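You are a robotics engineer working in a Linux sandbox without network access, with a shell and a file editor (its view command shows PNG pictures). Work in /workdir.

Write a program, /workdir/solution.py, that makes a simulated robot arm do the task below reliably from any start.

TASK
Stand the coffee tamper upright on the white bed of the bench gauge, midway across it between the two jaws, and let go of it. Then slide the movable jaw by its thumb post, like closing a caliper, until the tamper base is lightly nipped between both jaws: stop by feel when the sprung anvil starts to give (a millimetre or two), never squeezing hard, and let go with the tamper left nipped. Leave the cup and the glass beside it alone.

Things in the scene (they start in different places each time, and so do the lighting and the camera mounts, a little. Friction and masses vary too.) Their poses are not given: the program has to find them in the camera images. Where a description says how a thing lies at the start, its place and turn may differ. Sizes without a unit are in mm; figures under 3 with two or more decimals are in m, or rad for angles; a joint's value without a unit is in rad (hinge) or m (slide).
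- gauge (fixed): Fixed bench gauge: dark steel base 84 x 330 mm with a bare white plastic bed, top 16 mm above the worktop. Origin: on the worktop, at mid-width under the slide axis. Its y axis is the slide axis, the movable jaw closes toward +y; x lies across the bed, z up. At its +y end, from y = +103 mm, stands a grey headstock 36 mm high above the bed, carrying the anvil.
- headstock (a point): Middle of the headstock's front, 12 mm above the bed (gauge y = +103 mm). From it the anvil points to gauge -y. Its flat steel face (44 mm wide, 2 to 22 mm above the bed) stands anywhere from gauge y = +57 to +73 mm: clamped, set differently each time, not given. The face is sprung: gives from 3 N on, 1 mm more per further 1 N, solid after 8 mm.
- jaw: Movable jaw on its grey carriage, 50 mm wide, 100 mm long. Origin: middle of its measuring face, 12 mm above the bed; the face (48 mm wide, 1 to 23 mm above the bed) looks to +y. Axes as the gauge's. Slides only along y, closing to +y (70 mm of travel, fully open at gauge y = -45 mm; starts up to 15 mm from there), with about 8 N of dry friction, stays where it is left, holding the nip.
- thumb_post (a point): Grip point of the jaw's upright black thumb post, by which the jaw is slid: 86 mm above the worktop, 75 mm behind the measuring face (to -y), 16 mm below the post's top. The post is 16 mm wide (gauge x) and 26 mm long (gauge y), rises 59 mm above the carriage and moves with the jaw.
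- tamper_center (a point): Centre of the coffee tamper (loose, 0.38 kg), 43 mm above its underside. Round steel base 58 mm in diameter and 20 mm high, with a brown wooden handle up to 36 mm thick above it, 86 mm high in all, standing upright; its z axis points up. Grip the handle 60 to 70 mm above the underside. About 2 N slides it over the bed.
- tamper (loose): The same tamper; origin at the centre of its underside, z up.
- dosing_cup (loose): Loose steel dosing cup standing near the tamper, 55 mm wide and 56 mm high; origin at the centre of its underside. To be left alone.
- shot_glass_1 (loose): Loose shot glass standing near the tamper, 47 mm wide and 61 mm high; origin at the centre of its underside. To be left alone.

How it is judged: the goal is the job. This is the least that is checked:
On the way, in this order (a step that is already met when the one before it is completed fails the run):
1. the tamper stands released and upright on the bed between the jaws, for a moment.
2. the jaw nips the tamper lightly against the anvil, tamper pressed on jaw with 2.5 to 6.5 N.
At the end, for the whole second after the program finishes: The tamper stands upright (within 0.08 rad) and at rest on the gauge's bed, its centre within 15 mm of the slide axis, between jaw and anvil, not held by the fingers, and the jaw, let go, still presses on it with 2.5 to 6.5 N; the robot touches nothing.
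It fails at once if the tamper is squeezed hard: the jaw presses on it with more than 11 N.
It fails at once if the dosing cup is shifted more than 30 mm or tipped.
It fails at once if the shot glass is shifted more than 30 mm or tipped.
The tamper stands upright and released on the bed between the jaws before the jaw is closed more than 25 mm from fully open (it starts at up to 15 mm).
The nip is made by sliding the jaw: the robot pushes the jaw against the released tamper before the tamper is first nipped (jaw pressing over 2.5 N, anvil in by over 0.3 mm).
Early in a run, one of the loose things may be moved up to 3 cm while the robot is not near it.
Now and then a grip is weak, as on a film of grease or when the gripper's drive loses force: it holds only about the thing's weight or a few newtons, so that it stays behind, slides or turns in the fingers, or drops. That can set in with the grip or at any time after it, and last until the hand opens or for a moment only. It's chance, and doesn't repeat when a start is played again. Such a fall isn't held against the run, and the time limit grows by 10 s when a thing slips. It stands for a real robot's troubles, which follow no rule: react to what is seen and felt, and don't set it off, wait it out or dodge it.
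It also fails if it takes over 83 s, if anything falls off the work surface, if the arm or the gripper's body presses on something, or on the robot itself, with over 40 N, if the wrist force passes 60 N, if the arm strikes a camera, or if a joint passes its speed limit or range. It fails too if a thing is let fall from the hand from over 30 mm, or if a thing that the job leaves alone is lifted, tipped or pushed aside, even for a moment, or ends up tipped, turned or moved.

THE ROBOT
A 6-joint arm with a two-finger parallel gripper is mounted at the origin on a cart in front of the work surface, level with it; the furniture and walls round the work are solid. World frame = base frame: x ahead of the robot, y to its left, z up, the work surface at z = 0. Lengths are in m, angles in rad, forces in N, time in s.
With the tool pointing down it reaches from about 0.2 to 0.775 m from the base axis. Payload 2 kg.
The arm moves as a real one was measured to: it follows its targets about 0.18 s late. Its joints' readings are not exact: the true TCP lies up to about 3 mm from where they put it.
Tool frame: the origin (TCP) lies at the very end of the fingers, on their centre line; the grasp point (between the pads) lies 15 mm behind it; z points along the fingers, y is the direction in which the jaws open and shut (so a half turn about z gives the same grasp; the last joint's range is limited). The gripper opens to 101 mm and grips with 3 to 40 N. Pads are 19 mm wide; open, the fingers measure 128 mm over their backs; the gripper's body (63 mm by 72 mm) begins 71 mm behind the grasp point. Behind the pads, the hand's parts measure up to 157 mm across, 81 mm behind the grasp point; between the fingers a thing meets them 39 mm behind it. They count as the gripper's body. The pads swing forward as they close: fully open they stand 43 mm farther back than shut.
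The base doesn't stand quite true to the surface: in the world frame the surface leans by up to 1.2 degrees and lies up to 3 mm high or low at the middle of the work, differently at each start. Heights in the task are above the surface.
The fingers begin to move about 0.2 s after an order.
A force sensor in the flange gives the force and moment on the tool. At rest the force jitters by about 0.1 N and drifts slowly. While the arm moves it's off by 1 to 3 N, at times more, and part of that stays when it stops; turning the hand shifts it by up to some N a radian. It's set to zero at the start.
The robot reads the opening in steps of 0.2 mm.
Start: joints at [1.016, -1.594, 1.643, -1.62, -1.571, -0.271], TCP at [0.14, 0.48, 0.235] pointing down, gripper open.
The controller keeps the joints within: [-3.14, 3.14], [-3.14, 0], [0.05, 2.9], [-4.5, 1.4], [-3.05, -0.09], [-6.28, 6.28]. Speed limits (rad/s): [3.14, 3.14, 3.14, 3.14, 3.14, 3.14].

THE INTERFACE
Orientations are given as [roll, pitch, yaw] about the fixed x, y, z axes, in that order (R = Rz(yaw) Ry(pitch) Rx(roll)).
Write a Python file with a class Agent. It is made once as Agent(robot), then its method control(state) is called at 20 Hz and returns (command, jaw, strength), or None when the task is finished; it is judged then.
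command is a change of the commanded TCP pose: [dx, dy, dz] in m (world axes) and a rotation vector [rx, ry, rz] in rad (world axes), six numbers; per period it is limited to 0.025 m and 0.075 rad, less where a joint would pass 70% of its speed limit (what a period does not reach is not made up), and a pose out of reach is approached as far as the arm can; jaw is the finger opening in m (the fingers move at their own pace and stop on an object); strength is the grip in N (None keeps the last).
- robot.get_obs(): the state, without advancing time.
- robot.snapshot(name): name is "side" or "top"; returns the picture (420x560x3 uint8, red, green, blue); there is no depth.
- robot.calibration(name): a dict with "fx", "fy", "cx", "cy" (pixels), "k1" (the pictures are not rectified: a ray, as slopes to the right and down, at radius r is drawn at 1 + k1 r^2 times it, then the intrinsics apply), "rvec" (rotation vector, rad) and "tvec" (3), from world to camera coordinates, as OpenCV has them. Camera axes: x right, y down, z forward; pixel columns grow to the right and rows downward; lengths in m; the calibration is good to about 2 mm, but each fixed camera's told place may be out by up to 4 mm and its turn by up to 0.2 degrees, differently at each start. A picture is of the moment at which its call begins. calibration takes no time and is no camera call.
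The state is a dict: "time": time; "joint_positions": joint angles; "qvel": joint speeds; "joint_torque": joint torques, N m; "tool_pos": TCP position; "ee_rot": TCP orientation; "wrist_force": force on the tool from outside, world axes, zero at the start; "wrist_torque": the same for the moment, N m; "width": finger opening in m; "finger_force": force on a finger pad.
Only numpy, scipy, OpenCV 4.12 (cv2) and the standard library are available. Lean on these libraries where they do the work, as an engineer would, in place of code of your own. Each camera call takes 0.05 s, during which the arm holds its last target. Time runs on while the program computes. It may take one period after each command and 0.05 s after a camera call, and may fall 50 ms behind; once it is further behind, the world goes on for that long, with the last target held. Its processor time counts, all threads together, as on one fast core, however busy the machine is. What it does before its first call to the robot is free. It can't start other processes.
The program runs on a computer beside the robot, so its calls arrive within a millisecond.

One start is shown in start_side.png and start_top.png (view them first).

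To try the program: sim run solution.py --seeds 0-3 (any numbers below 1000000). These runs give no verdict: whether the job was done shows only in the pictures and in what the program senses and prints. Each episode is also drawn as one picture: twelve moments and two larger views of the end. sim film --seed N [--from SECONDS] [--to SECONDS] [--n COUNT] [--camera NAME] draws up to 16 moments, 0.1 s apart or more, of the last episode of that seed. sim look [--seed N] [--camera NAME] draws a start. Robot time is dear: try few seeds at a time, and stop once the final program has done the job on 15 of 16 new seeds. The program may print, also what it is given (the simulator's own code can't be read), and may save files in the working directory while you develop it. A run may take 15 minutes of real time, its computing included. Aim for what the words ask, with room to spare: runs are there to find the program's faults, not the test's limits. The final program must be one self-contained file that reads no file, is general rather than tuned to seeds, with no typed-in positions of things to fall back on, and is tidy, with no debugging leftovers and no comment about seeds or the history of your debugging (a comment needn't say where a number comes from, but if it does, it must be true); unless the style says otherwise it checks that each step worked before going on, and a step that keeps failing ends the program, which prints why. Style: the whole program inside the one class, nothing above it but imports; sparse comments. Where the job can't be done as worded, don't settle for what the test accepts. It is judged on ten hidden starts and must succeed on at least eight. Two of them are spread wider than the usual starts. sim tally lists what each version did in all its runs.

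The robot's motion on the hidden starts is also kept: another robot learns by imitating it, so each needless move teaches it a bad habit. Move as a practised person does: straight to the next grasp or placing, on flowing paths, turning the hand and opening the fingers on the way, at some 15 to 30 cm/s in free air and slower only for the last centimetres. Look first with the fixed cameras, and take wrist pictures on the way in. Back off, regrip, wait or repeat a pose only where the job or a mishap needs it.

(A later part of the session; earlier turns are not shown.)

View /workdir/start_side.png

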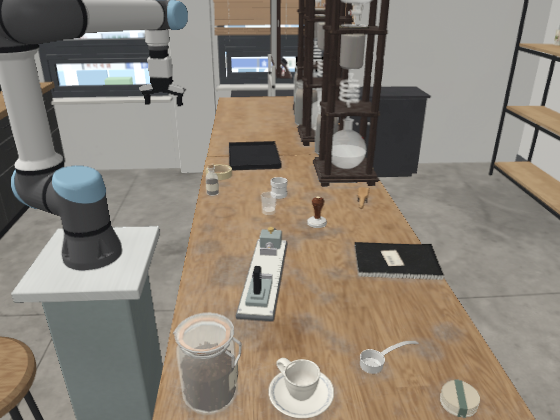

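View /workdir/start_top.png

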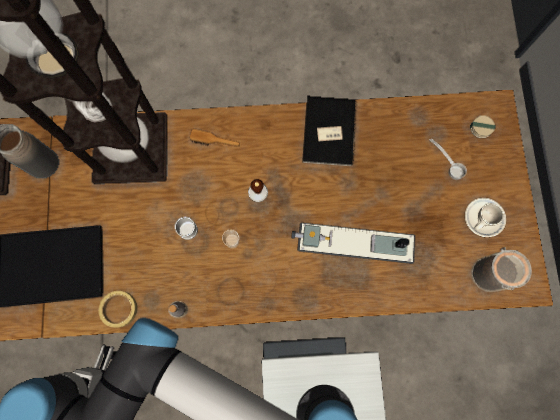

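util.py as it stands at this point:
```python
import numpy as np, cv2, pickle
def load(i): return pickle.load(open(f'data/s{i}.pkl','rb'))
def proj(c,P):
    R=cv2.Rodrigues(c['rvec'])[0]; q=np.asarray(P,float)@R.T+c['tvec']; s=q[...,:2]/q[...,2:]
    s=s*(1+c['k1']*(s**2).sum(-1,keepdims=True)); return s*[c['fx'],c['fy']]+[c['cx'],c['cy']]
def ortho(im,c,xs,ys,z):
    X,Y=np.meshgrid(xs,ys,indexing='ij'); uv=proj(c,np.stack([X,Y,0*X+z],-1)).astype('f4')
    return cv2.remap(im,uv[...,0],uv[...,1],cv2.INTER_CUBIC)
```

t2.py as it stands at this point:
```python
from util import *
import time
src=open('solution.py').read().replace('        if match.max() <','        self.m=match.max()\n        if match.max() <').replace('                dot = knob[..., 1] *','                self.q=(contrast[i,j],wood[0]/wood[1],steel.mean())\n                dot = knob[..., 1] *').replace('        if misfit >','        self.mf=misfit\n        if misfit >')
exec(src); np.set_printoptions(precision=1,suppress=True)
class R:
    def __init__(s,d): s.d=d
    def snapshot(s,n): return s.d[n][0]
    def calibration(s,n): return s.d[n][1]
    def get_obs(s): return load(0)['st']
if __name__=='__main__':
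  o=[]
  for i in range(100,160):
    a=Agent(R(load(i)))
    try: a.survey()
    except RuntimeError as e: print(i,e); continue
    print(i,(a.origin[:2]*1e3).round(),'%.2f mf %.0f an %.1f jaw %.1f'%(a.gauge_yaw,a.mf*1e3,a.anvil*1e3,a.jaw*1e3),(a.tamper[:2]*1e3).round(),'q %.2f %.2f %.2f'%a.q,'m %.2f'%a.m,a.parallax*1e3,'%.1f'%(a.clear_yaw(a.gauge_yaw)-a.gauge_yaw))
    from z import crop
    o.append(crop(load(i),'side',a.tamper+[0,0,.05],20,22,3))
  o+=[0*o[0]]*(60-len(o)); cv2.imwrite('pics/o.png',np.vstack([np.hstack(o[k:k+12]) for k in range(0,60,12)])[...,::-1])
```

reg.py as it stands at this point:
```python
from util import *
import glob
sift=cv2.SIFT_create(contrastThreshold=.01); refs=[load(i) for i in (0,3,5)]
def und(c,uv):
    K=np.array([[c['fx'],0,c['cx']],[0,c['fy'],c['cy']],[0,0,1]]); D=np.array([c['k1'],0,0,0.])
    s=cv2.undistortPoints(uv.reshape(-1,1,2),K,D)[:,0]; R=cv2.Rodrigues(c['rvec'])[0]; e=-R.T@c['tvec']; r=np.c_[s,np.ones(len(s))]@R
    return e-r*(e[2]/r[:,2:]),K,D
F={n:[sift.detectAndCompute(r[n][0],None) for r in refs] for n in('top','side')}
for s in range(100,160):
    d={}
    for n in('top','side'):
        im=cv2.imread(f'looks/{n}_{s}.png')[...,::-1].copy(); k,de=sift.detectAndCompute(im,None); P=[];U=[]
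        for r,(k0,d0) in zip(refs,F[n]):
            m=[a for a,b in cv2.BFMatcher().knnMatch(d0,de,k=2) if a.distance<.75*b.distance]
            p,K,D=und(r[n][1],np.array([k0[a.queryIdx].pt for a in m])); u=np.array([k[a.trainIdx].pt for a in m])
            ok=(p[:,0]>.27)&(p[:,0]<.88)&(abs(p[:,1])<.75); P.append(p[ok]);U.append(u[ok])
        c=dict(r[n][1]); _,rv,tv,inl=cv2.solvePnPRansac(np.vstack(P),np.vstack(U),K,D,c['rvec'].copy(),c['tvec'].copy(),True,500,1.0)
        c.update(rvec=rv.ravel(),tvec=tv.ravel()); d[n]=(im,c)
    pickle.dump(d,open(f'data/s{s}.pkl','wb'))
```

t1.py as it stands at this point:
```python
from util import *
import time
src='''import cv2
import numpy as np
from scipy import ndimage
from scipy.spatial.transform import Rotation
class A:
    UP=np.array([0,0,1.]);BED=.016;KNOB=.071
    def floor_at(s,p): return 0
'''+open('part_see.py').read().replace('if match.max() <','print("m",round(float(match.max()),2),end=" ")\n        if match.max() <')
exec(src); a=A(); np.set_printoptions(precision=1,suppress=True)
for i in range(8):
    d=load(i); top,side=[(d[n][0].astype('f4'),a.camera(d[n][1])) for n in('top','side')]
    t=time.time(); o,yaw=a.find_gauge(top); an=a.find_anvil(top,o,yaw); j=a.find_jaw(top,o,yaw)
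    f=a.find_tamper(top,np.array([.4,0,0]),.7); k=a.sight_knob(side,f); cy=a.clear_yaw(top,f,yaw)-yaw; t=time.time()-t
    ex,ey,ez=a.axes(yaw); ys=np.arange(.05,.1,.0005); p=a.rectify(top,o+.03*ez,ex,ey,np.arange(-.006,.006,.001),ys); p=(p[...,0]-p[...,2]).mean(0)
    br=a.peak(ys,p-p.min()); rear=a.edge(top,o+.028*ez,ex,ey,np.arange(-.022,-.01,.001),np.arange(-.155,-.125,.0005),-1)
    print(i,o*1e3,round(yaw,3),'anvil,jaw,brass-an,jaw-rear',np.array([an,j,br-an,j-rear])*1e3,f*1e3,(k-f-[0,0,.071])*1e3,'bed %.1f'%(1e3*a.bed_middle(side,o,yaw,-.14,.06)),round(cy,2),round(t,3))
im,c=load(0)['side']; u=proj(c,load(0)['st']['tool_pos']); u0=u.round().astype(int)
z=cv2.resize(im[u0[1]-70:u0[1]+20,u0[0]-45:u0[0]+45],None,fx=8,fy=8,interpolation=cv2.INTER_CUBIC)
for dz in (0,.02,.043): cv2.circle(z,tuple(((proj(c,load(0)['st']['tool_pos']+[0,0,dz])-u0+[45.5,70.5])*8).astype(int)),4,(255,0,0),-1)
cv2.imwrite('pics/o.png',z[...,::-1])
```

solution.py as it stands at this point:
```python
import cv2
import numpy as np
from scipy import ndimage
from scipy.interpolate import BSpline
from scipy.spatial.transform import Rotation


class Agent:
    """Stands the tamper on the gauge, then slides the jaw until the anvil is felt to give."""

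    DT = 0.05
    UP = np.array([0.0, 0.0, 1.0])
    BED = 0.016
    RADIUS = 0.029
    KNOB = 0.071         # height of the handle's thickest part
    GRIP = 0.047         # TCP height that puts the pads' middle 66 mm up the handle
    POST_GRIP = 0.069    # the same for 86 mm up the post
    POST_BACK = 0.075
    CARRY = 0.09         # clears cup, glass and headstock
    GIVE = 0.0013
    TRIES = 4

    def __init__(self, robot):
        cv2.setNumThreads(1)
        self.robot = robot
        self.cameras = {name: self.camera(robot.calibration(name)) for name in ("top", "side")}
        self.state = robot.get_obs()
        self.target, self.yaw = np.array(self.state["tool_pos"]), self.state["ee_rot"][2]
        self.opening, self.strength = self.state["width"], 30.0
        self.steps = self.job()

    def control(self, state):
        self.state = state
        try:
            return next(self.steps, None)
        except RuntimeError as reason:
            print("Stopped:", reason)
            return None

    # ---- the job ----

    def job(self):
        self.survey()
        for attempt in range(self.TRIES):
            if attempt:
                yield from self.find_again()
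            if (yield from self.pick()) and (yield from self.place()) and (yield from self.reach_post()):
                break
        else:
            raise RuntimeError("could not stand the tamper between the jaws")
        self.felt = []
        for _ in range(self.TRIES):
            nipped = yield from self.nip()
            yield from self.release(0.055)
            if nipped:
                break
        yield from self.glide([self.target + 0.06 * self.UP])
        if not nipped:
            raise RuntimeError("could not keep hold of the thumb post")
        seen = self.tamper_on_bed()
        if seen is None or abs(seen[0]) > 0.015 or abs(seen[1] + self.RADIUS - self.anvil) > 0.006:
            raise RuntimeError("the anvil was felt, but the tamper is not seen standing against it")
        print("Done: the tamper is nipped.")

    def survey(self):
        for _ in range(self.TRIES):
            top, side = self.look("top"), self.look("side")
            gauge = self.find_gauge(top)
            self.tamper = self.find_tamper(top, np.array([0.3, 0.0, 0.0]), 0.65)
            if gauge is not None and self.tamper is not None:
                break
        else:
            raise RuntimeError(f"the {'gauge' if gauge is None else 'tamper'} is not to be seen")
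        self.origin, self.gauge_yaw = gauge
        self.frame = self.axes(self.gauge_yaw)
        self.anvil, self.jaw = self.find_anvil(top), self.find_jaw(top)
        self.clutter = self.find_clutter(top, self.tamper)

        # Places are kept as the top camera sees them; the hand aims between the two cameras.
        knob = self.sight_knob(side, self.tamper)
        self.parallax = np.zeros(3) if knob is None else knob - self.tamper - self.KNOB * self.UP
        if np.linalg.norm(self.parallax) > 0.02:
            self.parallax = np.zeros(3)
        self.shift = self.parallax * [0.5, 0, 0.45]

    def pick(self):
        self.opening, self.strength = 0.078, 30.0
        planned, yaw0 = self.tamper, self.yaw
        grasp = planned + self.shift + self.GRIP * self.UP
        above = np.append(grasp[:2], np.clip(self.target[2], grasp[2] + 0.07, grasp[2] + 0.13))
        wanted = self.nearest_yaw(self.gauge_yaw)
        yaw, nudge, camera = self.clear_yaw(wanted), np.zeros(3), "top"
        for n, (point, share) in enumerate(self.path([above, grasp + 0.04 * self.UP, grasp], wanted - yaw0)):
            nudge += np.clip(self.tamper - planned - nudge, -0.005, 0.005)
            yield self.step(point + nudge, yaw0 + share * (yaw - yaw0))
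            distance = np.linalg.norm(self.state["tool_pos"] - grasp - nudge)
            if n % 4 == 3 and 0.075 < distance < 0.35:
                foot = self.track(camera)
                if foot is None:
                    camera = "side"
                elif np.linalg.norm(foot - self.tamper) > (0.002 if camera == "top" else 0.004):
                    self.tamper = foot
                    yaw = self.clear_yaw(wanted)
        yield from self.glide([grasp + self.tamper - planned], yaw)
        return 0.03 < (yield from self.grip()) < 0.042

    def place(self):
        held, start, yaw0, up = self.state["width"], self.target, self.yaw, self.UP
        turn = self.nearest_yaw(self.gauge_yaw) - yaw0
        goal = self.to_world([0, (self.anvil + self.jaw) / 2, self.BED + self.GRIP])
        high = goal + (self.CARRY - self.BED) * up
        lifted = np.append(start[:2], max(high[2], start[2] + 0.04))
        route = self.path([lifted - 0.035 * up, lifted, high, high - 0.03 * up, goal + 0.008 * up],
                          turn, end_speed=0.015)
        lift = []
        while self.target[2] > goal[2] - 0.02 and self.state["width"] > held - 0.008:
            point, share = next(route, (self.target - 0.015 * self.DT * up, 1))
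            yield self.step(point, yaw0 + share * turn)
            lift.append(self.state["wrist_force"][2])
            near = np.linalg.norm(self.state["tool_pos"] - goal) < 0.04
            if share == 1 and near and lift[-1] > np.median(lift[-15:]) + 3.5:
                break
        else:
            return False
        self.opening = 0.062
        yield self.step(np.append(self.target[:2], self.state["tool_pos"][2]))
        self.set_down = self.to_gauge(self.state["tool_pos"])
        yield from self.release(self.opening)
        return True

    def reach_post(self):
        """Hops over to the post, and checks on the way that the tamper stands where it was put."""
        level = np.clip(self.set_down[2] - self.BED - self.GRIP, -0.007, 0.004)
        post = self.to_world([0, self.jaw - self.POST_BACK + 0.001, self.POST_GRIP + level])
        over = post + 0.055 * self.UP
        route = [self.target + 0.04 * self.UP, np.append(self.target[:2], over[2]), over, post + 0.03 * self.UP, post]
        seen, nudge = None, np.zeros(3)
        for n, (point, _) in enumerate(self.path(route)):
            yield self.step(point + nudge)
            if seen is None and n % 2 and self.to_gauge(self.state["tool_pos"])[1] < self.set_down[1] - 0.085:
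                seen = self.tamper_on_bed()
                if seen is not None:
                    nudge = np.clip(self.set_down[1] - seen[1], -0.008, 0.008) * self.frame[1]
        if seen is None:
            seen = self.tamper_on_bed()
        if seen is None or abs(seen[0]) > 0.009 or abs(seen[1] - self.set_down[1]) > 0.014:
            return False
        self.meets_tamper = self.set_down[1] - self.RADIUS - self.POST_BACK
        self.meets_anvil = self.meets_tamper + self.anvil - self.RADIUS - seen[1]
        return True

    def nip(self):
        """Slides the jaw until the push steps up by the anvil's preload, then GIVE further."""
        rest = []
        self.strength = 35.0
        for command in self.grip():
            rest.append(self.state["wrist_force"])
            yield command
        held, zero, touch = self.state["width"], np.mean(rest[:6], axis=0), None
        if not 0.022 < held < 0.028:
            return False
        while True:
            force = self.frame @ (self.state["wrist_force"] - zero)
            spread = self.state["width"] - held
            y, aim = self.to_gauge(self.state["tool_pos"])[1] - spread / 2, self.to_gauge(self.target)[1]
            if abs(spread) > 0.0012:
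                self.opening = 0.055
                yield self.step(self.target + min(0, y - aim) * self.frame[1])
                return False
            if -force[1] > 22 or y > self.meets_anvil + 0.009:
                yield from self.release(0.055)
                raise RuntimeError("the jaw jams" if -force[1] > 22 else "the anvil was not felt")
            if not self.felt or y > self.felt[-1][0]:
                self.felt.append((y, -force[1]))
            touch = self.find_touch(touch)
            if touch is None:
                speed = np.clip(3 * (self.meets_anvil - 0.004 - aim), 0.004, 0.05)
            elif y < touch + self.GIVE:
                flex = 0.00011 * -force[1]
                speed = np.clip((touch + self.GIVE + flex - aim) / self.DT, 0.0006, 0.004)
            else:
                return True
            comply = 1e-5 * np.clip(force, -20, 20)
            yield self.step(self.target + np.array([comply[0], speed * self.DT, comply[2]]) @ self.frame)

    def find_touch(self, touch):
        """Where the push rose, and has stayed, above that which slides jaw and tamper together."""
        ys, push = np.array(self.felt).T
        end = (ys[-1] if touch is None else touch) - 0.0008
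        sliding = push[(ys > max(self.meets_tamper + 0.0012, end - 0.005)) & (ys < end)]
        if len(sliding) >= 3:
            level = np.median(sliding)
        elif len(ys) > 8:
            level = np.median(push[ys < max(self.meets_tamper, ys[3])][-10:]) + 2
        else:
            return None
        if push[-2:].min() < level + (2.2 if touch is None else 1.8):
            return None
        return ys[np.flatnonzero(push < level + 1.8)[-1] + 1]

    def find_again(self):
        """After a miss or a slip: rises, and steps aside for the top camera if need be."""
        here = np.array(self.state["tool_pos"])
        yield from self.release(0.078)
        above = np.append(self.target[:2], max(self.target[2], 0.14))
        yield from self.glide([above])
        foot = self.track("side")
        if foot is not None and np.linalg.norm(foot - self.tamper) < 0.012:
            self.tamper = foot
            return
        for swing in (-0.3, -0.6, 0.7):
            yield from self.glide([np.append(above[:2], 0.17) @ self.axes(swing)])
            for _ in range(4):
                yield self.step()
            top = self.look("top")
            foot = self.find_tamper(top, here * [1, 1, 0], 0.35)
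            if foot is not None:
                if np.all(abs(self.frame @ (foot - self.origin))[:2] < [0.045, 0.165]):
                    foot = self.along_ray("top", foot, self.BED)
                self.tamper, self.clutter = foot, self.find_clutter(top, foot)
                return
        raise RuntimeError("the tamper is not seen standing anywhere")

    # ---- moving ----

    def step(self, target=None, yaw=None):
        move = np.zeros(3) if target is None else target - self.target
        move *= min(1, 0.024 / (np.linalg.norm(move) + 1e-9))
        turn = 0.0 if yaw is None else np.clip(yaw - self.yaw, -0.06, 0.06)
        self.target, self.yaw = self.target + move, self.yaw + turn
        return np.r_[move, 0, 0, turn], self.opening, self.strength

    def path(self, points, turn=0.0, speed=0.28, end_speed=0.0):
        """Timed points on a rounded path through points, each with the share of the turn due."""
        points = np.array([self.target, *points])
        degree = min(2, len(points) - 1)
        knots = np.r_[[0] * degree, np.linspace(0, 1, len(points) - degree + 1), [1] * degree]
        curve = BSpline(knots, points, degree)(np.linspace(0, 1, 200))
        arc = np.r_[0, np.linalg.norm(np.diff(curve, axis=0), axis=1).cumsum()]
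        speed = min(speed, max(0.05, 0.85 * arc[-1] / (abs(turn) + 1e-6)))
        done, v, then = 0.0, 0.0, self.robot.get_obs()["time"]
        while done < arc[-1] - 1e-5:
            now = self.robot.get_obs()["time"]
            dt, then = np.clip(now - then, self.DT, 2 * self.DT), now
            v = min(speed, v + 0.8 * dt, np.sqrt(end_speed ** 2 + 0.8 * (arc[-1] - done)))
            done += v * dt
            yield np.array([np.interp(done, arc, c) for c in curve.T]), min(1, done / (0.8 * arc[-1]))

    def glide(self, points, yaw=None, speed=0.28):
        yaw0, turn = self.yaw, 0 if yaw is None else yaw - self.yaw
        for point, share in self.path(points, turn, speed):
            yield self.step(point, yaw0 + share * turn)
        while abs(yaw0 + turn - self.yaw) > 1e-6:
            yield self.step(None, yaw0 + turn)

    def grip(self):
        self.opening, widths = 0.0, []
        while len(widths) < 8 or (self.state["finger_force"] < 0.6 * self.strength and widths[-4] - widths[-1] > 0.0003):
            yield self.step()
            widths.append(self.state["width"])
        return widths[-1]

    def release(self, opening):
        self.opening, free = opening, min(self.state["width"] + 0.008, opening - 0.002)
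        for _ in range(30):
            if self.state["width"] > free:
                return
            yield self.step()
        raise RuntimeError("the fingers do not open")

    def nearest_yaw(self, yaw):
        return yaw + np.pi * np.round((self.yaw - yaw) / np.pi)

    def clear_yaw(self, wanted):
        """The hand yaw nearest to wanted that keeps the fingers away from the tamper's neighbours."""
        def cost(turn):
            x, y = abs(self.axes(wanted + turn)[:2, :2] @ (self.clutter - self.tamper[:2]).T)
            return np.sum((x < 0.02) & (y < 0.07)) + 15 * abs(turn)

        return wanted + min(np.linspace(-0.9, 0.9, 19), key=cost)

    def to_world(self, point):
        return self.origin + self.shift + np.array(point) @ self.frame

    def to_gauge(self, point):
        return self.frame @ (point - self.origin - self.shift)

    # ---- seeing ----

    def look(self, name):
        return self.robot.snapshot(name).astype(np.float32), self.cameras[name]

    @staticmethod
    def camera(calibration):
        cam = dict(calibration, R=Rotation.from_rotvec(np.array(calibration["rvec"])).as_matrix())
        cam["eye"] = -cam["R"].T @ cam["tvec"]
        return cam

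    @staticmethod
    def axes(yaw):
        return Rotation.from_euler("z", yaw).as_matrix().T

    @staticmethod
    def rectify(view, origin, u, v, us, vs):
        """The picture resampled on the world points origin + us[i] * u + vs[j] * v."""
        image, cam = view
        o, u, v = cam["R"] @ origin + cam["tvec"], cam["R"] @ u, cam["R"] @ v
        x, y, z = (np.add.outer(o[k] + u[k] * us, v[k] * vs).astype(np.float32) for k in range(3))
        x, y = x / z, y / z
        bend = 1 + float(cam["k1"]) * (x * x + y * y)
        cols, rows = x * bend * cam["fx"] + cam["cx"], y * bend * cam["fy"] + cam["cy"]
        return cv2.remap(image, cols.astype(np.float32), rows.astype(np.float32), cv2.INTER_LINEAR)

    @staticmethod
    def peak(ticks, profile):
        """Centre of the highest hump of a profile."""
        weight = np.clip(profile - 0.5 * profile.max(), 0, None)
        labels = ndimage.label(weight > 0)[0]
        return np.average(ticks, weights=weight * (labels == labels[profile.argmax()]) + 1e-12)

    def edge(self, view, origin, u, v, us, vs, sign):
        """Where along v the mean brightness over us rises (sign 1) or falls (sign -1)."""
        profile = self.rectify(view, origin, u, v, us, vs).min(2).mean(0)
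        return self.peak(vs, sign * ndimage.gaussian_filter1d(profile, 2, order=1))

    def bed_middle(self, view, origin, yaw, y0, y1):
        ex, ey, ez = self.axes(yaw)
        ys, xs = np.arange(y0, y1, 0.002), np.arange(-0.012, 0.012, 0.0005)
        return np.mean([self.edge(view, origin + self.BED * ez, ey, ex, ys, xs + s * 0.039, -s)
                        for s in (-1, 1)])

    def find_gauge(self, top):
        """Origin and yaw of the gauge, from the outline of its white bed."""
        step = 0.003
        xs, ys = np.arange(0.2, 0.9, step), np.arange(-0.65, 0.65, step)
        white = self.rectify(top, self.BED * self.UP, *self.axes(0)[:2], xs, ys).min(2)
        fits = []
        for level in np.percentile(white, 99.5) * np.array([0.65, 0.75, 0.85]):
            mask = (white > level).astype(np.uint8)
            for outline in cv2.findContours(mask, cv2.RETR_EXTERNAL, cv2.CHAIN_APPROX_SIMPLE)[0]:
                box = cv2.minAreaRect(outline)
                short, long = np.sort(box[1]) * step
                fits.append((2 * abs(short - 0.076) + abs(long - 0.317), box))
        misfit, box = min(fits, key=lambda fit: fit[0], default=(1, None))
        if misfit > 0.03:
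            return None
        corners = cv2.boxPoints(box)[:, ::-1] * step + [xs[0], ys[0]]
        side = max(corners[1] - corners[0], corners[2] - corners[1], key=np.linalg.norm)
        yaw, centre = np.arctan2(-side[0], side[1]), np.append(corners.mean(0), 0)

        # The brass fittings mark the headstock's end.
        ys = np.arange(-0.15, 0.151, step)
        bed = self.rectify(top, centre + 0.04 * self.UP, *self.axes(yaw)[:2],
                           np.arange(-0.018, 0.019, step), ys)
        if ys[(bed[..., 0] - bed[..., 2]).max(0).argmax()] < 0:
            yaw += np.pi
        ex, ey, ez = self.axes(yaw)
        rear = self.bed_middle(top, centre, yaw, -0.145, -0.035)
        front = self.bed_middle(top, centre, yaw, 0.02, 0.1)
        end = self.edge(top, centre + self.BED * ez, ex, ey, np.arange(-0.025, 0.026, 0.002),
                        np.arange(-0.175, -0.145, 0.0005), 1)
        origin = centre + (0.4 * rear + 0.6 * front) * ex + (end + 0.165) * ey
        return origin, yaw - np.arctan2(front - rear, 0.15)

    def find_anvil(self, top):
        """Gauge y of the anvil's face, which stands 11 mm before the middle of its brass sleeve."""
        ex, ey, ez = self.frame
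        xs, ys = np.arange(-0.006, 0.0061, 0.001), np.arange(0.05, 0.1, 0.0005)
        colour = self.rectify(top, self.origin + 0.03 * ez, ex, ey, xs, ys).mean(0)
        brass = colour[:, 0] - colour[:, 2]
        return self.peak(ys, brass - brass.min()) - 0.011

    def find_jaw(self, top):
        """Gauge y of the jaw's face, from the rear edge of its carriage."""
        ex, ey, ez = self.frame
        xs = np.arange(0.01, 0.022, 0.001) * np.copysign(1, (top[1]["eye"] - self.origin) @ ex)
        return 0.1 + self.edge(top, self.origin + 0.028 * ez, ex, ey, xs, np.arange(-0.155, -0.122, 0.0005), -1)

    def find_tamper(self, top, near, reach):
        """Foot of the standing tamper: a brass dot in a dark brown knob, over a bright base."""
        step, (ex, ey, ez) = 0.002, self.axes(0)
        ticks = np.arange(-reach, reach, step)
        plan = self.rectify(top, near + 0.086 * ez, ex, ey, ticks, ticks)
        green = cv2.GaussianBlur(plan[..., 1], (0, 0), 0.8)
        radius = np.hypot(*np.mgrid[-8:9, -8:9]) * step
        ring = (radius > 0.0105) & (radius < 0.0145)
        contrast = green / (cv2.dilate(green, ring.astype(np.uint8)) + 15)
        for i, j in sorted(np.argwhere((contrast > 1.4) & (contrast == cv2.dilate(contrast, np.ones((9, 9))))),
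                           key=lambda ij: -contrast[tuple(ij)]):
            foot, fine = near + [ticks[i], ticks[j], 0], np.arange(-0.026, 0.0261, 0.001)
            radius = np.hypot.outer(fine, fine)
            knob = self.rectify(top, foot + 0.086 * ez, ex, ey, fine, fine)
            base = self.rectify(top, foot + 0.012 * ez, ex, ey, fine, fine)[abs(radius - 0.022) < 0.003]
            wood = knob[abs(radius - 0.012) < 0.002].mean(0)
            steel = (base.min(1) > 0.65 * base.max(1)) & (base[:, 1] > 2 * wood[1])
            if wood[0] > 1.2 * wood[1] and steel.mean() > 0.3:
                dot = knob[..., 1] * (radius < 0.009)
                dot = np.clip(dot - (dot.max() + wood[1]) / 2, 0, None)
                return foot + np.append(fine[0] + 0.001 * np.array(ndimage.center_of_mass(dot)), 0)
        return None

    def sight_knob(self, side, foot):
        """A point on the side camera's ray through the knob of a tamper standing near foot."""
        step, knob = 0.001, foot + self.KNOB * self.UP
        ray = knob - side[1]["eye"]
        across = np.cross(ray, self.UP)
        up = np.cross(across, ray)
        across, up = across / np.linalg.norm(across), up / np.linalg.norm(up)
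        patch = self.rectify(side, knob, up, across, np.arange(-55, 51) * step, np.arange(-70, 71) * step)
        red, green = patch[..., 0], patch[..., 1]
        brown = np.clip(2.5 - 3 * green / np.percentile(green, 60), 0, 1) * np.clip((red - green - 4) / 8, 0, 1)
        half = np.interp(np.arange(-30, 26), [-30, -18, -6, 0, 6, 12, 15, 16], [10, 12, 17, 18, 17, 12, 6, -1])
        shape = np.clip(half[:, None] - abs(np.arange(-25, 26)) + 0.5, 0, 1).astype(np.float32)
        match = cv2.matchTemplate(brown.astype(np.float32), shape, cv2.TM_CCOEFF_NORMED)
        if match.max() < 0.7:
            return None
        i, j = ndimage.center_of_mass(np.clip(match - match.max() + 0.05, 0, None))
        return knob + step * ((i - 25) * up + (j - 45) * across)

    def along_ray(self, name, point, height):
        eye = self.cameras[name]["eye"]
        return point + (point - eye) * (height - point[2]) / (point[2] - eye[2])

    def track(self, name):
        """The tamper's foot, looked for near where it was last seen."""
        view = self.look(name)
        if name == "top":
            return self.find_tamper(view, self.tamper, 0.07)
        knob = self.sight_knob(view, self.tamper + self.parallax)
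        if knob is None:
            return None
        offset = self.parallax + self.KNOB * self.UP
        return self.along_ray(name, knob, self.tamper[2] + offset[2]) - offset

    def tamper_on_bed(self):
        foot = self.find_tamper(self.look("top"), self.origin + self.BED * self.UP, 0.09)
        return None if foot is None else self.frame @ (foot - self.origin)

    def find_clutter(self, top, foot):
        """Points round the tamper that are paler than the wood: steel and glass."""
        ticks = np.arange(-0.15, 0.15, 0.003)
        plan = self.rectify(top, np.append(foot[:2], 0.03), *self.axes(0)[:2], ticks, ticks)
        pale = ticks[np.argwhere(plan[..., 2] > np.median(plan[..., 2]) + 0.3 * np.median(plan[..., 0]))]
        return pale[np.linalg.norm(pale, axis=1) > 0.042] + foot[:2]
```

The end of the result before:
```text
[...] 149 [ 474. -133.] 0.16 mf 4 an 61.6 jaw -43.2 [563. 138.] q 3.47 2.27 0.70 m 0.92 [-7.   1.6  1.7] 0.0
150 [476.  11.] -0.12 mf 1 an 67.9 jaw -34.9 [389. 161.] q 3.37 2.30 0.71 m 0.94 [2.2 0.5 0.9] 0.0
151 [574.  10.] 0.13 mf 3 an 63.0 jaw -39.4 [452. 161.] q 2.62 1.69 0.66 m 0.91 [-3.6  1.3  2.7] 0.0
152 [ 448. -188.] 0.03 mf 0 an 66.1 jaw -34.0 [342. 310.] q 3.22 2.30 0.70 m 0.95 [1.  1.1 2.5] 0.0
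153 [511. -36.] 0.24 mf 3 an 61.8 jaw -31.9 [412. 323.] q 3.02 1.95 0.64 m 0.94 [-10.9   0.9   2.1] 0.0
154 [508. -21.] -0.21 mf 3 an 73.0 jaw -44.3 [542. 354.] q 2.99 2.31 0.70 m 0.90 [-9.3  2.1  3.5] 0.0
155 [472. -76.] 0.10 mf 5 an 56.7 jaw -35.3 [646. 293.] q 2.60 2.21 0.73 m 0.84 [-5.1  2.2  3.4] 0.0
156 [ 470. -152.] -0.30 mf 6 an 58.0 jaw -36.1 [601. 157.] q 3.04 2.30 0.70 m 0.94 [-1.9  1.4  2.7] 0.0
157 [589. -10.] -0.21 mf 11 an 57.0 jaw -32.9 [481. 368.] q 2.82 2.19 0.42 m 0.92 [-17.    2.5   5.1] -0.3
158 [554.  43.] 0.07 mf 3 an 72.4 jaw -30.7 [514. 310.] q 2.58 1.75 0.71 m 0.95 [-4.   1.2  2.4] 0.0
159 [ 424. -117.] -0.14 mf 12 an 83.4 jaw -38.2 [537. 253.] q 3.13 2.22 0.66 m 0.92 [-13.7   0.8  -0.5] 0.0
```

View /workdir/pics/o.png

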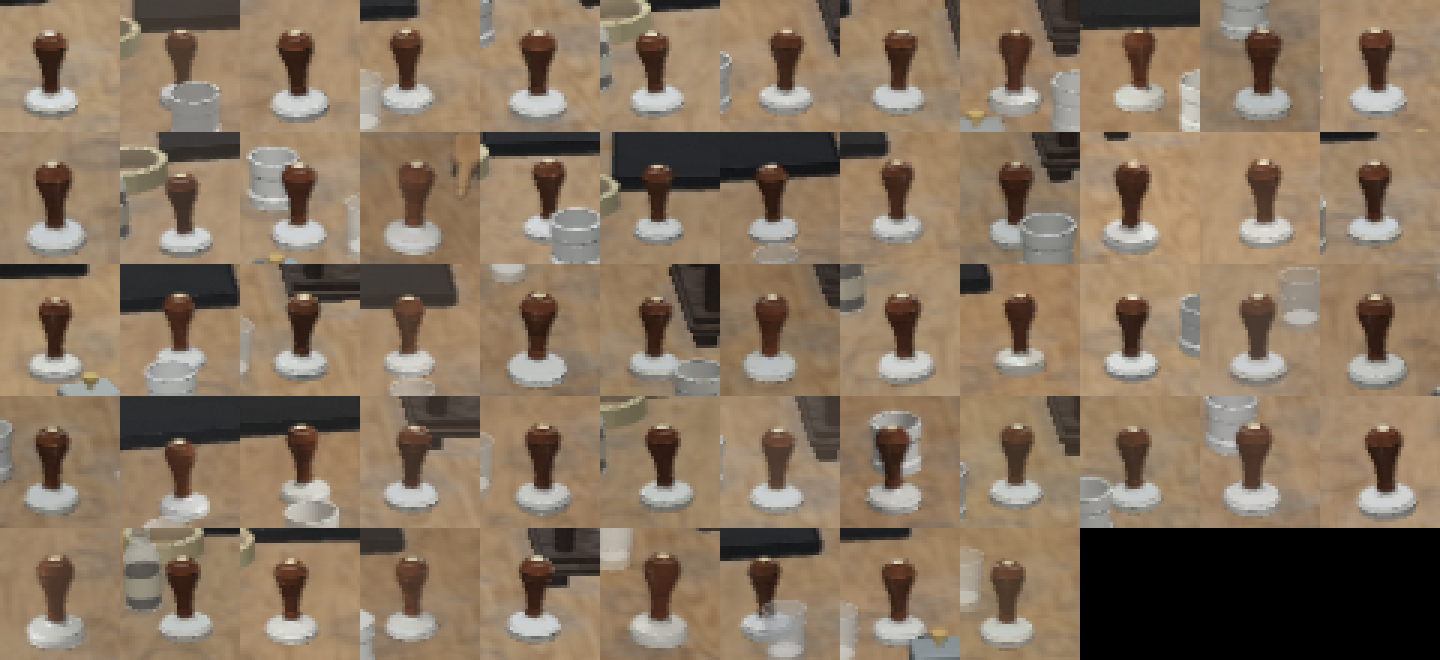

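```bash
cd /workdir; python3 -c "
from util import *
o=[]
for i in (101,106,132,159,157,104):
    im,c=load(i)['top']; print(i,(-cv2.Rodrigues(c['rvec'])[0].T@c['tvec']).round(3))
    o.append(cv2.resize(im[130:320,120:370],None,fx=2,fy=2,interpolation=cv2.INTER_CUBIC))
cv2.imwrite('pics/o.png',np.vstack([np.hstack(o[:3]),np.hstack(o[3:])])[...,::-1])"
```

View /workdir/pics/o.png

```text
101 [0.599 0.074 1.404]
106 [0.639 0.054 1.352]
132 [0.59  0.067 1.378]
159 [0.355 0.112 1.44 ]
157 [0.457 0.065 1.388]
104 [0.467 0.127 1.378]
```

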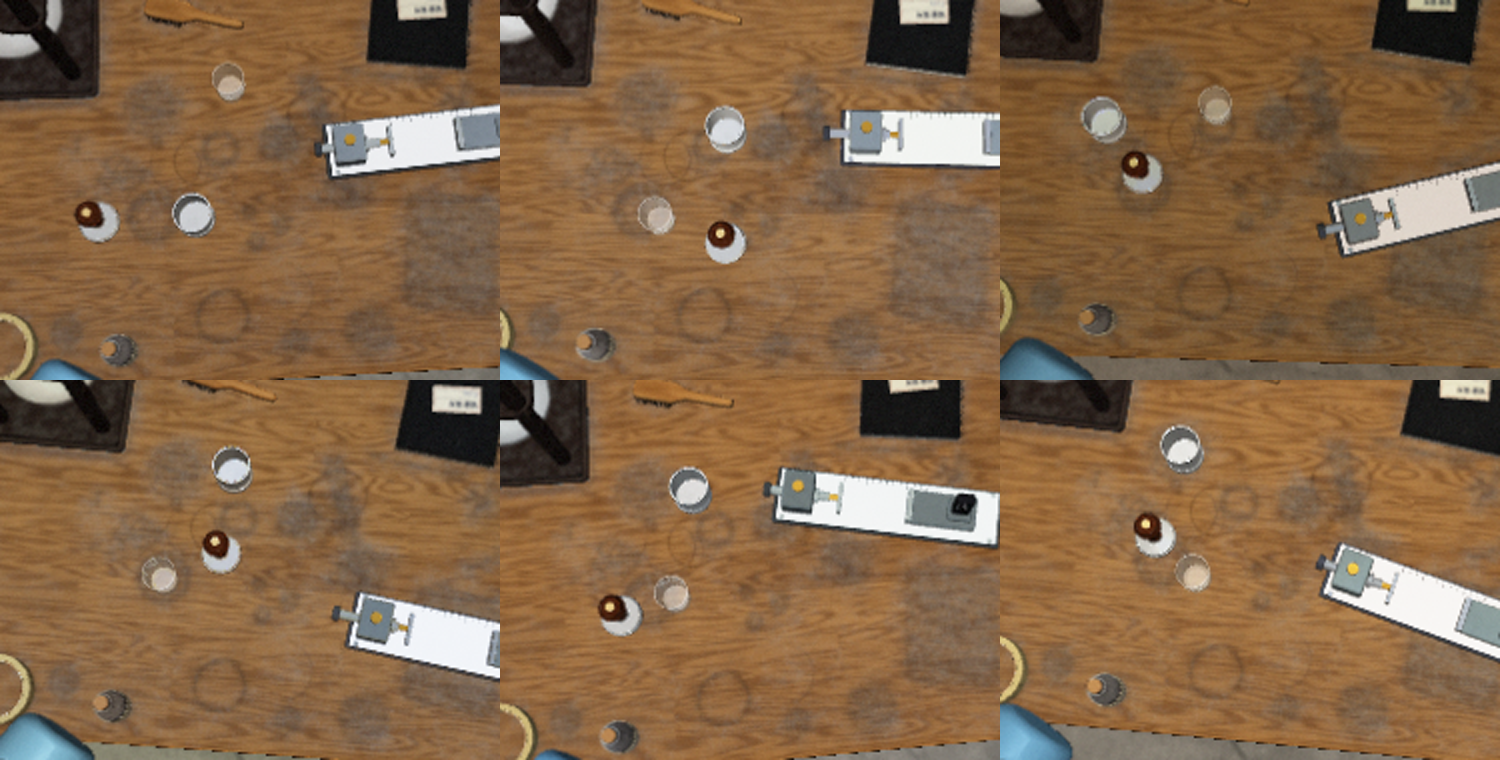

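```bash
cd /workdir; python3 - <<'E'
s=open('reg.py').read()
s=s.replace("        c.update(rvec=rv.ravel(),tvec=tv.ravel());","""        from scipy.optimize import least_squares
        Pi,Ui=np.vstack(P)[inl[:,0]],np.vstack(U)[inl[:,0]]; e0={'top':[.25,.09,1.375],'side':[.425,-1.095,.665]}[n]
        x=least_squares(lambda x:np.r_[(proj(dict(c,rvec=x[:3],tvec=x[3:]),Pi)-Ui).ravel(),(-cv2.Rodrigues(x[:3])[0].T@x[3:]-e0)*300],np.r_[c['rvec'],c['tvec']]).x
        c.update(rvec=x[:3],tvec=x[3:]);""")
open('reg.py','w').write(s)
s=open('part_see.py').read()
s=s.replace("""        brown = np.clip(2.5 - 3 * green / np.percentile(green, 60), 0, 1) * np.clip((red - green - 4) / 8, 0, 1)
""","""        dark = np.clip(2.5 - 3 * green / np.percentile(green, 70), 0, 1)
        brown = dark * np.clip((red - green - 7) / 10, 0, 1)
""").replace("match.max() < 0.7","match.max() < 0.68")
open('part_see.py','w').write(s)
E
python3 reg.py; cat part_head.py part_see.py > solution.py; python3 t2.py | cut -d']' -f1,2,3,4 | awk '{print}' | cut -c1-125
python3 - <<'E'
import sys; sys.path.insert(0,'/workdir')
from t2 import *
for k,id in enumerate((57507,66682,33110,74084)):
    L,M,S,C=pickle.load(open(f'data/l_{id}.pkl','rb')); d=load(k); a=Agent(R(d)); a.survey(); t0=a.tamper
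    for t,n,im in S[2:]:
        if t>4: break
        d[n]=(im,d[n][1]); f=a.track(n); p=[r['tool_pos'] for r in L if r['time']==t][0]
        print(id,'%.2f'%t,n,'dist %.0f'%(1e3*np.linalg.norm(p-t0-[0,0,.047])),None if f is None else (f-t0)*1e3,'%.2f'%a.m)
E
```

```text
100 [ 559. -158.] -0.32 mf 2 an 72.8 jaw -36.9 [528. 288.] q 2.47 1.78 0.71 m 0.94 [-7.8  1.3  1.6] 0.0
101 [576. -81.] 0.06 mf 2 an 60.9 jaw -31.3 [482. 407.] q 2.69 2.22 0.72 m 0.90 [-4.1  2.4  6. ] 0.0
102 [472. -50.] -0.14 mf 4 an 66.4 jaw -38.9 [411. 370.] q 3.11 1.96 0.75 m 0.90 [0.7 1.5 3.7] -0.2
103 [ 603. -159.] 0.25 mf 2 an 70.0 jaw -43.5 [395. 186.] q 3.00 2.30 0.72 m 0.95 [-4.   0.1  0.4] 0.0
104 [454. -61.] -0.27 mf 2 an 64.4 jaw -33.5 [520. 343.] q 2.92 2.16 0.71 m 0.94 [-5.5  1.7  3.5] 0.2
105 [483. -61.] 0.00 mf 4 an 63.5 jaw -41.5 [592. 162.] q 2.57 2.22 0.71 m 0.94 [-4.2  0.9  1. ] 0.0
106 [ 586. -114.] -0.02 mf 3 an 72.7 jaw -42.3 [440. 208.] q 3.28 2.24 0.69 m 0.92 [-4.3  0.4  0.9] 0.0
107 [ 603. -158.] 0.16 mf 1 an 63.1 jaw -44.7 [370. 318.] q 3.01 2.27 0.69 m 0.94 [-5.3  1.1  3.1] 0.0
108 [ 497. -139.] -0.11 mf 0 an 59.6 jaw -45.2 [598. 295.] q 2.70 2.17 0.74 m 0.95 [-2.2  1.7  3.3] 0.0
109 [575. -84.] -0.12 mf 1 an 65.9 jaw -42.1 [588. 333.] q 2.77 2.22 0.73 m 0.94 [-4.1  1.7  3.3] 0.0
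110 [551.   3.] -0.01 mf 4 an 60.8 jaw -33.9 [611. 283.] q 2.70 2.27 0.72 m 0.95 [-5.   1.9  3. ] 0.0
111 [461.   5.] 0.11 mf 1 an 69.3 jaw -44.1 [429. 364.] q 2.95 2.30 0.69 m 0.93 [-1.2  2.3  6. ] 0.0
112 [ 444. -154.] -0.34 mf 2 an 56.4 jaw -39.1 [502. 167.] q 3.10 2.35 0.70 m 0.95 [-0.3  0.3  0.5] 0.0
113 [502. -90.] 0.07 mf 2 an 64.2 jaw -30.4 [462. 224.] q 2.85 2.04 0.70 m 0.95 [-3.9  1.1  2.2] 0.0
114 [ 573. -127.] 0.14 mf 1 an 65.7 jaw -35.5 [436. 133.] q 3.35 2.23 0.70 m 0.94 [-5.2  0.5  1. ] 0.0
115 [435. -11.] 0.22 mf 2 an 56.4 jaw -44.0 [380. 337.] q 2.80 2.14 0.70 m 0.92 [-0.1 -3.3 -7.9] 0.0
116 [521. -48.] 0.31 mf 1 an 65.6 jaw -36.3 [513. 243.] q 2.87 1.90 0.69 m 0.92 [-1.4  0.8  1.8] 0.0
117 [421. -35.] -0.10 mf 2 an 65.6 jaw -40.2 [705. 138.] q 2.69 2.18 0.72 m 0.91 [-2.9  0.9  0.6] 0.0
118 [543.   7.] -0.20 mf 1 an 65.5 jaw -44.9 [429. 355.] q 3.07 2.25 0.71 m 0.95 [-1.1  1.8  4.6] 0.0
119 [584. -63.] -0.25 mf 0 an 70.2 jaw -44.3 [411. 452.] q 2.68 2.20 0.72 m 0.91 [-6.4  2.   5.4] 0.0
120 [ 559. -120.] 0.10 mf 1 an 65.0 jaw -37.1 [453. 415.] q 2.89 2.25 0.72 m 0.90 [-5.9  2.3  5.6] 0.0
121 [ 545. -182.] 0.05 mf 1 an 64.1 jaw -34.3 [543. 360.] q 2.53 1.91 0.72 m 0.94 [-4.1  1.8  3.8] 0.0
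122 [476.  -8.] -0.21 mf 1 an 70.8 jaw -37.6 [616. 273.] q 2.25 1.79 0.72 m 0.94 [-5.1  1.6  2.1] -0.2
123 [509. -42.] -0.22 mf 2 an 59.9 jaw -33.6 [661. 155.] q 2.82 2.22 0.73 m 0.93 [-4.4  1.2  0.8] 0.0
124 [438. -80.] 0.17 mf 3 an 67.3 jaw -29.9 [470. 260.] q 2.88 2.24 0.70 m 0.93 [0.2 1.1 2.5] 0.0
125 [598. -73.] -0.22 mf 0 an 58.6 jaw -33.1 [522. 307.] q 2.55 1.82 0.70 m 0.95 [-2.3  1.5  3.4] 0.0
126 [559.  35.] 0.33 mf 1 an 59.3 jaw -44.9 [492. 306.] q 3.17 2.23 0.71 m 0.94 [-6.2  1.   1.8] 0.0
127 [ 536. -148.] 0.28 mf 5 an 58.2 jaw -37.2 [464. 418.] q 2.69 1.99 0.74 m 0.90 [-3.5  2.7  6.8] 0.0
128 [ 533. -128.] -0.07 mf 2 an 57.9 jaw -36.4 [657. 264.] q 3.03 2.21 0.77 m 0.89 [-0.9  1.9  4.1] 0.0
129 [ 604. -181.] 0.27 mf 1 an 67.1 jaw -34.0 [481. 410.] q 2.99 2.29 0.72 m 0.89 [-4.9  2.8  6.6] 0.0
130 [ 459. -167.] -0.07 mf 2 an 67.7 jaw -39.0 [561. 121.] q 3.06 2.27 0.69 m 0.94 [-3.5  0.4  0.2] 0.0
131 [ 584. -152.] -0.25 mf 1 an 56.5 jaw -31.4 [617. 352.] q 2.76 2.22 0.76 m 0.94 [-4.5  1.9  3.2] 0.0
132 [473. -98.] 0.26 mf 3 an 69.1 jaw -36.2 [506. 330.] q 3.35 2.34 0.71 m 0.94 [-3.6  1.2  2.6] 0.0
133 [458.  33.] 0.05 mf 1 an 66.5 jaw -42.0 [586. 252.] q 2.44 1.80 0.71 m 0.93 [-3.4  1.   1.4] 0.0
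134 [549.  12.] 0.20 mf 2 an 61.8 jaw -33.3 [361. 212.] q 3.13 2.27 0.70 m 0.94 [-0.   1.   2.2] 0.0
135 [484.  -1.] 0.34 mf 5 an 57.4 jaw -44.1 [561. 354.] q 2.38 1.94 0.72 m 0.95 [-3.1  1.6  3.5] 0.0
136 [ 534. -145.] -0.09 mf 2 an 69.8 jaw -37.9 [504. 264.] q 3.25 2.20 0.70 m 0.95 [-4.3  1.1  2. ] 0.0
137 [ 425. -162.] 0.08 mf 5 an 61.4 jaw -39.6 [455. 179.] q 3.14 2.27 0.70 m 0.93 [-2.4  0.5  1.1] 0.0
138 [581. -64.] 0.30 mf 3 an 69.0 jaw -37.3 [447. 125.] q 2.75 1.78 0.69 m 0.93 [-4.3  0.6  1.1] 0.0
139 [ 558. -171.] -0.30 mf 0 an 71.8 jaw -43.8 [552. 245.] q 2.51 1.95 0.70 m 0.94 [-3.8  1.   1.6] 0.0
140 [470.  -1.] -0.20 mf 3 an 68.7 jaw -37.9 [436. 391.] q 3.01 2.20 0.71 m 0.89 [ 0.5 -3.  -7.3] 0.0
141 [ 560. -147.] -0.23 mf 4 an 62.5 jaw -37.7 [456. 396.] q 2.96 2.37 0.71 m 0.90 [-0.2  2.8  6.9] 0.0
142 [545. -87.] 0.32 mf 1 an 68.1 jaw -32.1 [649. 280.] q 2.33 1.94 0.73 m 0.87 [-6.3  2.2  2.7] 0.0
143 [587. -79.] 0.11 mf 1 an 67.7 jaw -32.8 [479. 217.] q 2.97 1.97 0.70 m 0.95 [1.  0.9 2.2] 0.0
144 [522. -31.] -0.29 mf 2 an 61.3 jaw -44.5 [381. 294.] q 2.83 1.95 0.70 m 0.95 [0.1 1.2 2.8] 0.0
145 [ 535. -144.] -0.21 mf 3 an 70.7 jaw -35.1 [614. 304.] q 2.53 2.24 0.73 m 0.93 [-4.5  1.3  1.7] 0.0
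146 [ 503. -183.] -0.12 mf 2 an 70.0 jaw -44.1 [558. 218.] q 2.62 1.94 0.69 m 0.89 [-5.1  1.5  2.4] 0.5
147 [424. -94.] 0.03 mf 4 an 66.9 jaw -41.3 [602. 306.] q 2.78 2.23 0.73 m 0.93 [-4.7  2.2  3.8] 0.0
148 [456. -73.] 0.12 mf 1 an 62.7 jaw -30.9 [532. 280.] q 2.84 2.25 0.71 m 0.94 [-3.8  1.3  2.3] 0.0
149 [ 474. -133.] 0.16 mf 3 an 63.0 jaw -42.6 [560. 140.] q 3.06 2.24 0.70 m 0.92 [-3.6  0.9  1.2] 0.0
150 [477.  11.] -0.12 mf 1 an 68.1 jaw -35.0 [392. 161.] q 3.17 2.30 0.71 m 0.94 [-1.2  0.5  1.2] 0.0
151 [574.  10.] 0.13 mf 7 an 63.4 jaw -39.2 [452. 162.] q 2.74 1.70 0.67 m 0.91 [-3.4  1.2  2.3] 0.0
152 [ 448. -188.] 0.02 mf 3 an 64.7 jaw -34.5 [345. 309.] q 3.46 2.30 0.69 m 0.95 [-1.9  1.1  2.9] 0.0
153 [510. -37.] 0.25 mf 2 an 62.4 jaw -31.5 [407. 322.] q 2.68 1.93 0.69 m 0.94 [-6.   1.1  2.6] 0.0
154 [507. -19.] -0.21 mf 3 an 72.1 jaw -44.2 [539. 355.] q 3.20 2.30 0.71 m 0.92 [-5.9  2.   3.7] 0.0
155 [471. -76.] 0.10 mf 3 an 59.6 jaw -34.3 [644. 297.] q 2.55 2.17 0.74 m 0.91 [-3.1  1.9  3.3] 0.0
156 [ 470. -152.] -0.30 mf 6 an 58.4 jaw -36.0 [601. 158.] q 2.92 2.30 0.70 m 0.94 [-1.6  1.3  2.4] 0.0
157 [590. -15.] -0.21 mf 2 an 61.1 jaw -32.6 [468. 370.] q 2.96 2.22 0.70 m 0.94 [-3.8  1.9  4.7] -0.1
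158 [553.  44.] 0.06 mf 3 an 71.1 jaw -31.0 [515. 309.] q 2.60 1.75 0.71 m 0.95 [-4.8  1.4  2.6] 0.0
159 [ 421. -103.] -0.15 mf 3 an 75.1 jaw -39.2 [528. 252.] q 2.78 2.18 0.76 m 0.93 [-5.   0.5  0.4] 0.0
57507 1.10 top dist 320 [-0.  0.  0.] 0.94
57507 1.35 top dist 259 [-0.  0.  0.] 0.94
57507 1.60 top dist 198 [-0.  0.  0.] 0.94
57507 1.85 top dist 143 None 0.94
57507 2.10 side dist 93 [0.  0.1 0. ] 0.95
66682 1.50 top dist 316 [0. 0. 0.] 0.94
66682 1.75 top dist 255 [0. 0. 0.] 0.94
66682 2.00 top dist 193 [0. 0. 0.] 0.94
66682 2.25 top dist 138 None 0.94
66682 2.50 side dist 91 [ 23. -11.   0.] 0.94
33110 1.30 top dist 309 [14.5 10.2  0. ] 0.94
33110 1.55 top dist 247 [14.5 10.2  0. ] 0.94
33110 1.80 top dist 183 [14.5 10.2  0. ] 0.94
33110 2.05 side dist 131 [14.6 10.8  0. ] 0.94
33110 2.30 side dist 84 [14.6 10.8  0. ] 0.94
74084 1.10 top dist 329 [-0.  0.  0.] 0.93
74084 1.35 top dist 267 [0. 0. 0.] 0.93
74084 1.60 top dist 206 [-0.  0.  0.] 0.93
74084 1.85 top dist 149 None 0.93
74084 2.10 side dist 100 [20.7 -7.9  0. ] 0.93
```

```bash
cd /workdir; python3 - <<'E'
s=open('part_head.py').read()
def rep(a,b):
    global s
    assert a in s,a
    s=s.replace(a,b)
rep("GIVE = 0.0013","WIDE = 0.09          # fingertips stay above the cup and the glass\n    GIVE = 0.0012")
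rep("0.078","self.WIDE")
rep("self.nearest_yaw(self.gauge_yaw)\n        yaw,","self.nearest_yaw(self.gauge_yaw, grasp)\n        yaw,")
rep("""        turn = self.nearest_yaw(self.gauge_yaw) - yaw0
        goal = self.to_world([0, (self.anvil + self.jaw) / 2, self.BED + self.GRIP])
""","""        goal = self.to_world([0, (self.anvil + self.jaw) / 2, self.BED + self.GRIP])
        turn = self.nearest_yaw(self.gauge_yaw, start) - yaw0
""")
rep("""    def nearest_yaw(self, yaw):
        return yaw + np.pi * np.round((self.yaw - yaw) / np.pi)
""","""    def nearest_yaw(self, yaw, place):
        \"\"\"yaw, give or take half turns, that needs the least wrist turn on the way to place.\"\"\"
        swing = np.arctan2(place[1], place[0]) - np.arctan2(self.target[1], self.target[0])
        return yaw + np.pi * np.round((self.yaw + swing - yaw) / np.pi)
""")
rep("""            if n % 4 == 3 and 0.075 < distance < 0.35:
                foot = self.track(camera)
                if foot is None:
                    camera = "side"
                elif np.linalg.norm(foot - self.tamper) > (0.002 if camera == "top" else 0.004):
""","""            if n % 3 == 2 and 0.06 < distance < 0.3:
                foot = self.track("top" if distance > 0.19 else "side")
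                if foot is not None and np.linalg.norm(foot - self.tamper) > 0.003:
""")
rep("""yaw, nudge, camera = self.clear_yaw(wanted), np.zeros(3), "top\"""","yaw, nudge = self.clear_yaw(wanted), np.zeros(3)")
rep("end_speed=0.015","end_speed=0.012"); rep("0.015 * self.DT","0.012 * self.DT")
rep("self.target[:2], self.state[\"tool_pos\"][2]))","self.target[:2], self.state[\"tool_pos\"][2] + 0.0001))")
rep("self.strength = 35.0","self.strength = 30.0")
open('part_head.py','w').write(s)
E
cat > mk.sh <<'E'
cat part_head.py part_see.py > solution.py; cat solution.py part_log.py $1 > exp.py
E
sh mk.sh; sim run exp.py --seeds 4-11 | grep -v drawn
```

```text
seed 4: ran (14.05 s)
  peaks (forces smoothed over 0.04 s; joint_speed as a share of its limit): {'wrist_N': 13.88, 'joint_speed': 0.27}
  printed:
    log 77907
    2.95 pick True moved [0. 0. 0.] par [ 0.5 -0.9 -1.9] w 35.0 turn 0.00 at [453.1 322.    0. ]
    5.90 place True [ 0.1 13.  63.1]
      on bed (array([-1.1, 14.3, 16. ]), 'gap 23.3')
    7.15 reach_post True 
    11.80 nip True meetT -91.0 meetA -67.6 touch -67.2 end -66.0 | jaw 7.9 slide 10.0 final 13.3
      on bed (array([-1.9, 38.6, 16. ]), 'gap -1.0')
    Done: the tamper is nipped.
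seed 5: ran (14.2 s)
  peaks (forces smoothed over 0.04 s; joint_speed as a share of its limit): {'wrist_N': 12.92, 'joint_speed': 0.22}
  printed:
    log 58822
    2.85 pick True moved [0. 0. 0.] par [-2.8  1.3  3. ] w 35.0 turn -0.00 at [471.9 324.7   0. ]
    6.30 place True [ 0.1  8.2 58.9]
      on bed (array([-2.5,  7.3, 16. ]), 'gap 20.5')
    7.50 reach_post True 
    11.95 nip True meetT -95.8 meetA -75.2 touch -74.9 end -73.6 | jaw 7.9 slide 8.9 final 12.8
      on bed (array([-4. , 28.1, 16. ]), 'gap -0.3')
    Done: the tamper is nipped.
seed 6: ran (15.3 s)
  peaks (forces smoothed over 0.04 s; joint_speed as a share of its limit): {'wrist_N': 13.19, 'joint_speed': 0.18}
  printed:
    log 85753
    3.65 pick True moved [0. 0. 0.] par [4.2 0.5 2.6] w 34.8 turn 0.00 at [661.4 195.7   0. ]
    6.65 place True [ 0.2 18.6 62.8]
      on bed (array([ 0.2, 18.4, 16. ]), 'gap 25.6')
    7.90 reach_post True 
    13.05 nip True meetT -85.4 meetA -59.8 touch -58.6 end -57.4 | jaw 7.8 slide 9.2 final 13.6
      on bed (array([ 1.9, 44.4, 16. ]), 'gap -0.4')
    Done: the tamper is nipped.
seed 7: ran (12.75 s)
  peaks (forces smoothed over 0.04 s; joint_speed as a share of its limit): {'wrist_N': 17.05, 'joint_speed': 0.38}
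  printed:
    log 33206
    2.95 pick True moved [0. 0. 0.] par [-1.4  1.1  2.5] w 35.0 turn -0.60 at [412.1 200.6   0. ]
    5.60 place True [ 0.4 13.6 62.3]
      on bed (array([-0.3, 12.3, 16. ]), 'gap 19.6')
    6.80 reach_post True 
    10.50 nip True meetT -90.4 meetA -70.8 touch -71.5 end -70.3 | jaw 7.6 slide 8.9 final 12.7
      on bed (array([-1.1, 31.3, 16. ]), 'gap 0.7')
    Done: the tamper is nipped.
seed 8: ran (14.55 s)
  peaks (forces smoothed over 0.04 s; joint_speed as a share of its limit): {'wrist_N': 13.59, 'joint_speed': 0.2}
  printed:
    log 79462
    3.60 pick True moved [15.   3.2  0. ] par [ 1.4 -0.8 -1.2] w 35.0 turn -0.00 at [602.3 111.9   0. ]
    6.25 place True [-0.1 16.  64.1]
      on bed (array([-0.2, 12.9, 16. ]), 'gap 29.4')
    7.50 reach_post True 
    12.30 nip True meetT -88.0 meetA -58.6 touch -57.4 end -56.2 | jaw 8.6 slide 9.9 final 14.2
      on bed (array([ 2.3, 43. , 16. ]), 'gap -0.7')
    Done: the tamper is nipped.
seed 9: ran (14.5 s)
  peaks (forces smoothed over 0.04 s; joint_speed as a share of its limit): {'wrist_N': 15.47, 'joint_speed': 0.2}
  printed:
    log 94204
    3.25 pick True moved [18.5  7.7  0. ] par [-9.4 -0.5 -2.9] w 35.0 turn -0.00 at [569.6 216.7   0. ]
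    6.25 place True [ 0.1 18.5 66.8]
      on bed (array([-0.3, 18.3, 16. ]), 'gap 21.7')
    7.45 reach_post True 
    12.25 nip True meetT -85.5 meetA -63.8 touch -61.9 end -60.7 | jaw 8.5 slide 9.3 final 13.8
      on bed (array([-1.9, 41.8, 16. ]), 'gap -1.8')
    Done: the tamper is nipped.
seed 10: ran (14.55 s)
  peaks (forces smoothed over 0.04 s; joint_speed as a share of its limit): {'wrist_N': 13.23, 'joint_speed': 0.2}
  printed:
    log 43485
    3.20 pick True moved [0. 0. 0.] par [-3.   1.8  3.6] w 34.8 turn -0.00 at [550.9 265.9   0. ]
    6.50 place True [ 0.1 11.2 61.3]
      on bed (array([-0.9, 11.4, 16. ]), 'gap 25.0')
    7.75 reach_post True 
    12.30 nip True meetT -92.8 meetA -67.8 touch -67.1 end -65.9 | jaw 8.4 slide 9.3 final 13.2
      on bed (array([-1.7, 37. , 16. ]), 'gap -0.6')
    Done: the tamper is nipped.
seed 11: ran (14.2 s)
  peaks (forces smoothed over 0.04 s; joint_speed as a share of its limit): {'wrist_N': 13.54, 'joint_speed': 0.21}
  printed:
    log 52090
    3.05 pick True moved [0. 0. 0.] par [ 5.5 -1.  -2.2] w 35.0 turn 0.00 at [406.  203.2   0. ]
    5.95 place True [ 0.1 13.8 67.4]
      on bed (array([-0.9, 11.9, 16. ]), 'gap 18.6')
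    7.15 reach_post True 
    11.95 nip True meetT -90.2 meetA -71.6 touch -70.1 end -68.9 | jaw 8.3 slide 9.4 final 13.9
      on bed (array([-1.8, 32. , 16. ]), 'gap -1.5')
    Done: the tamper is nipped.
8 run
```

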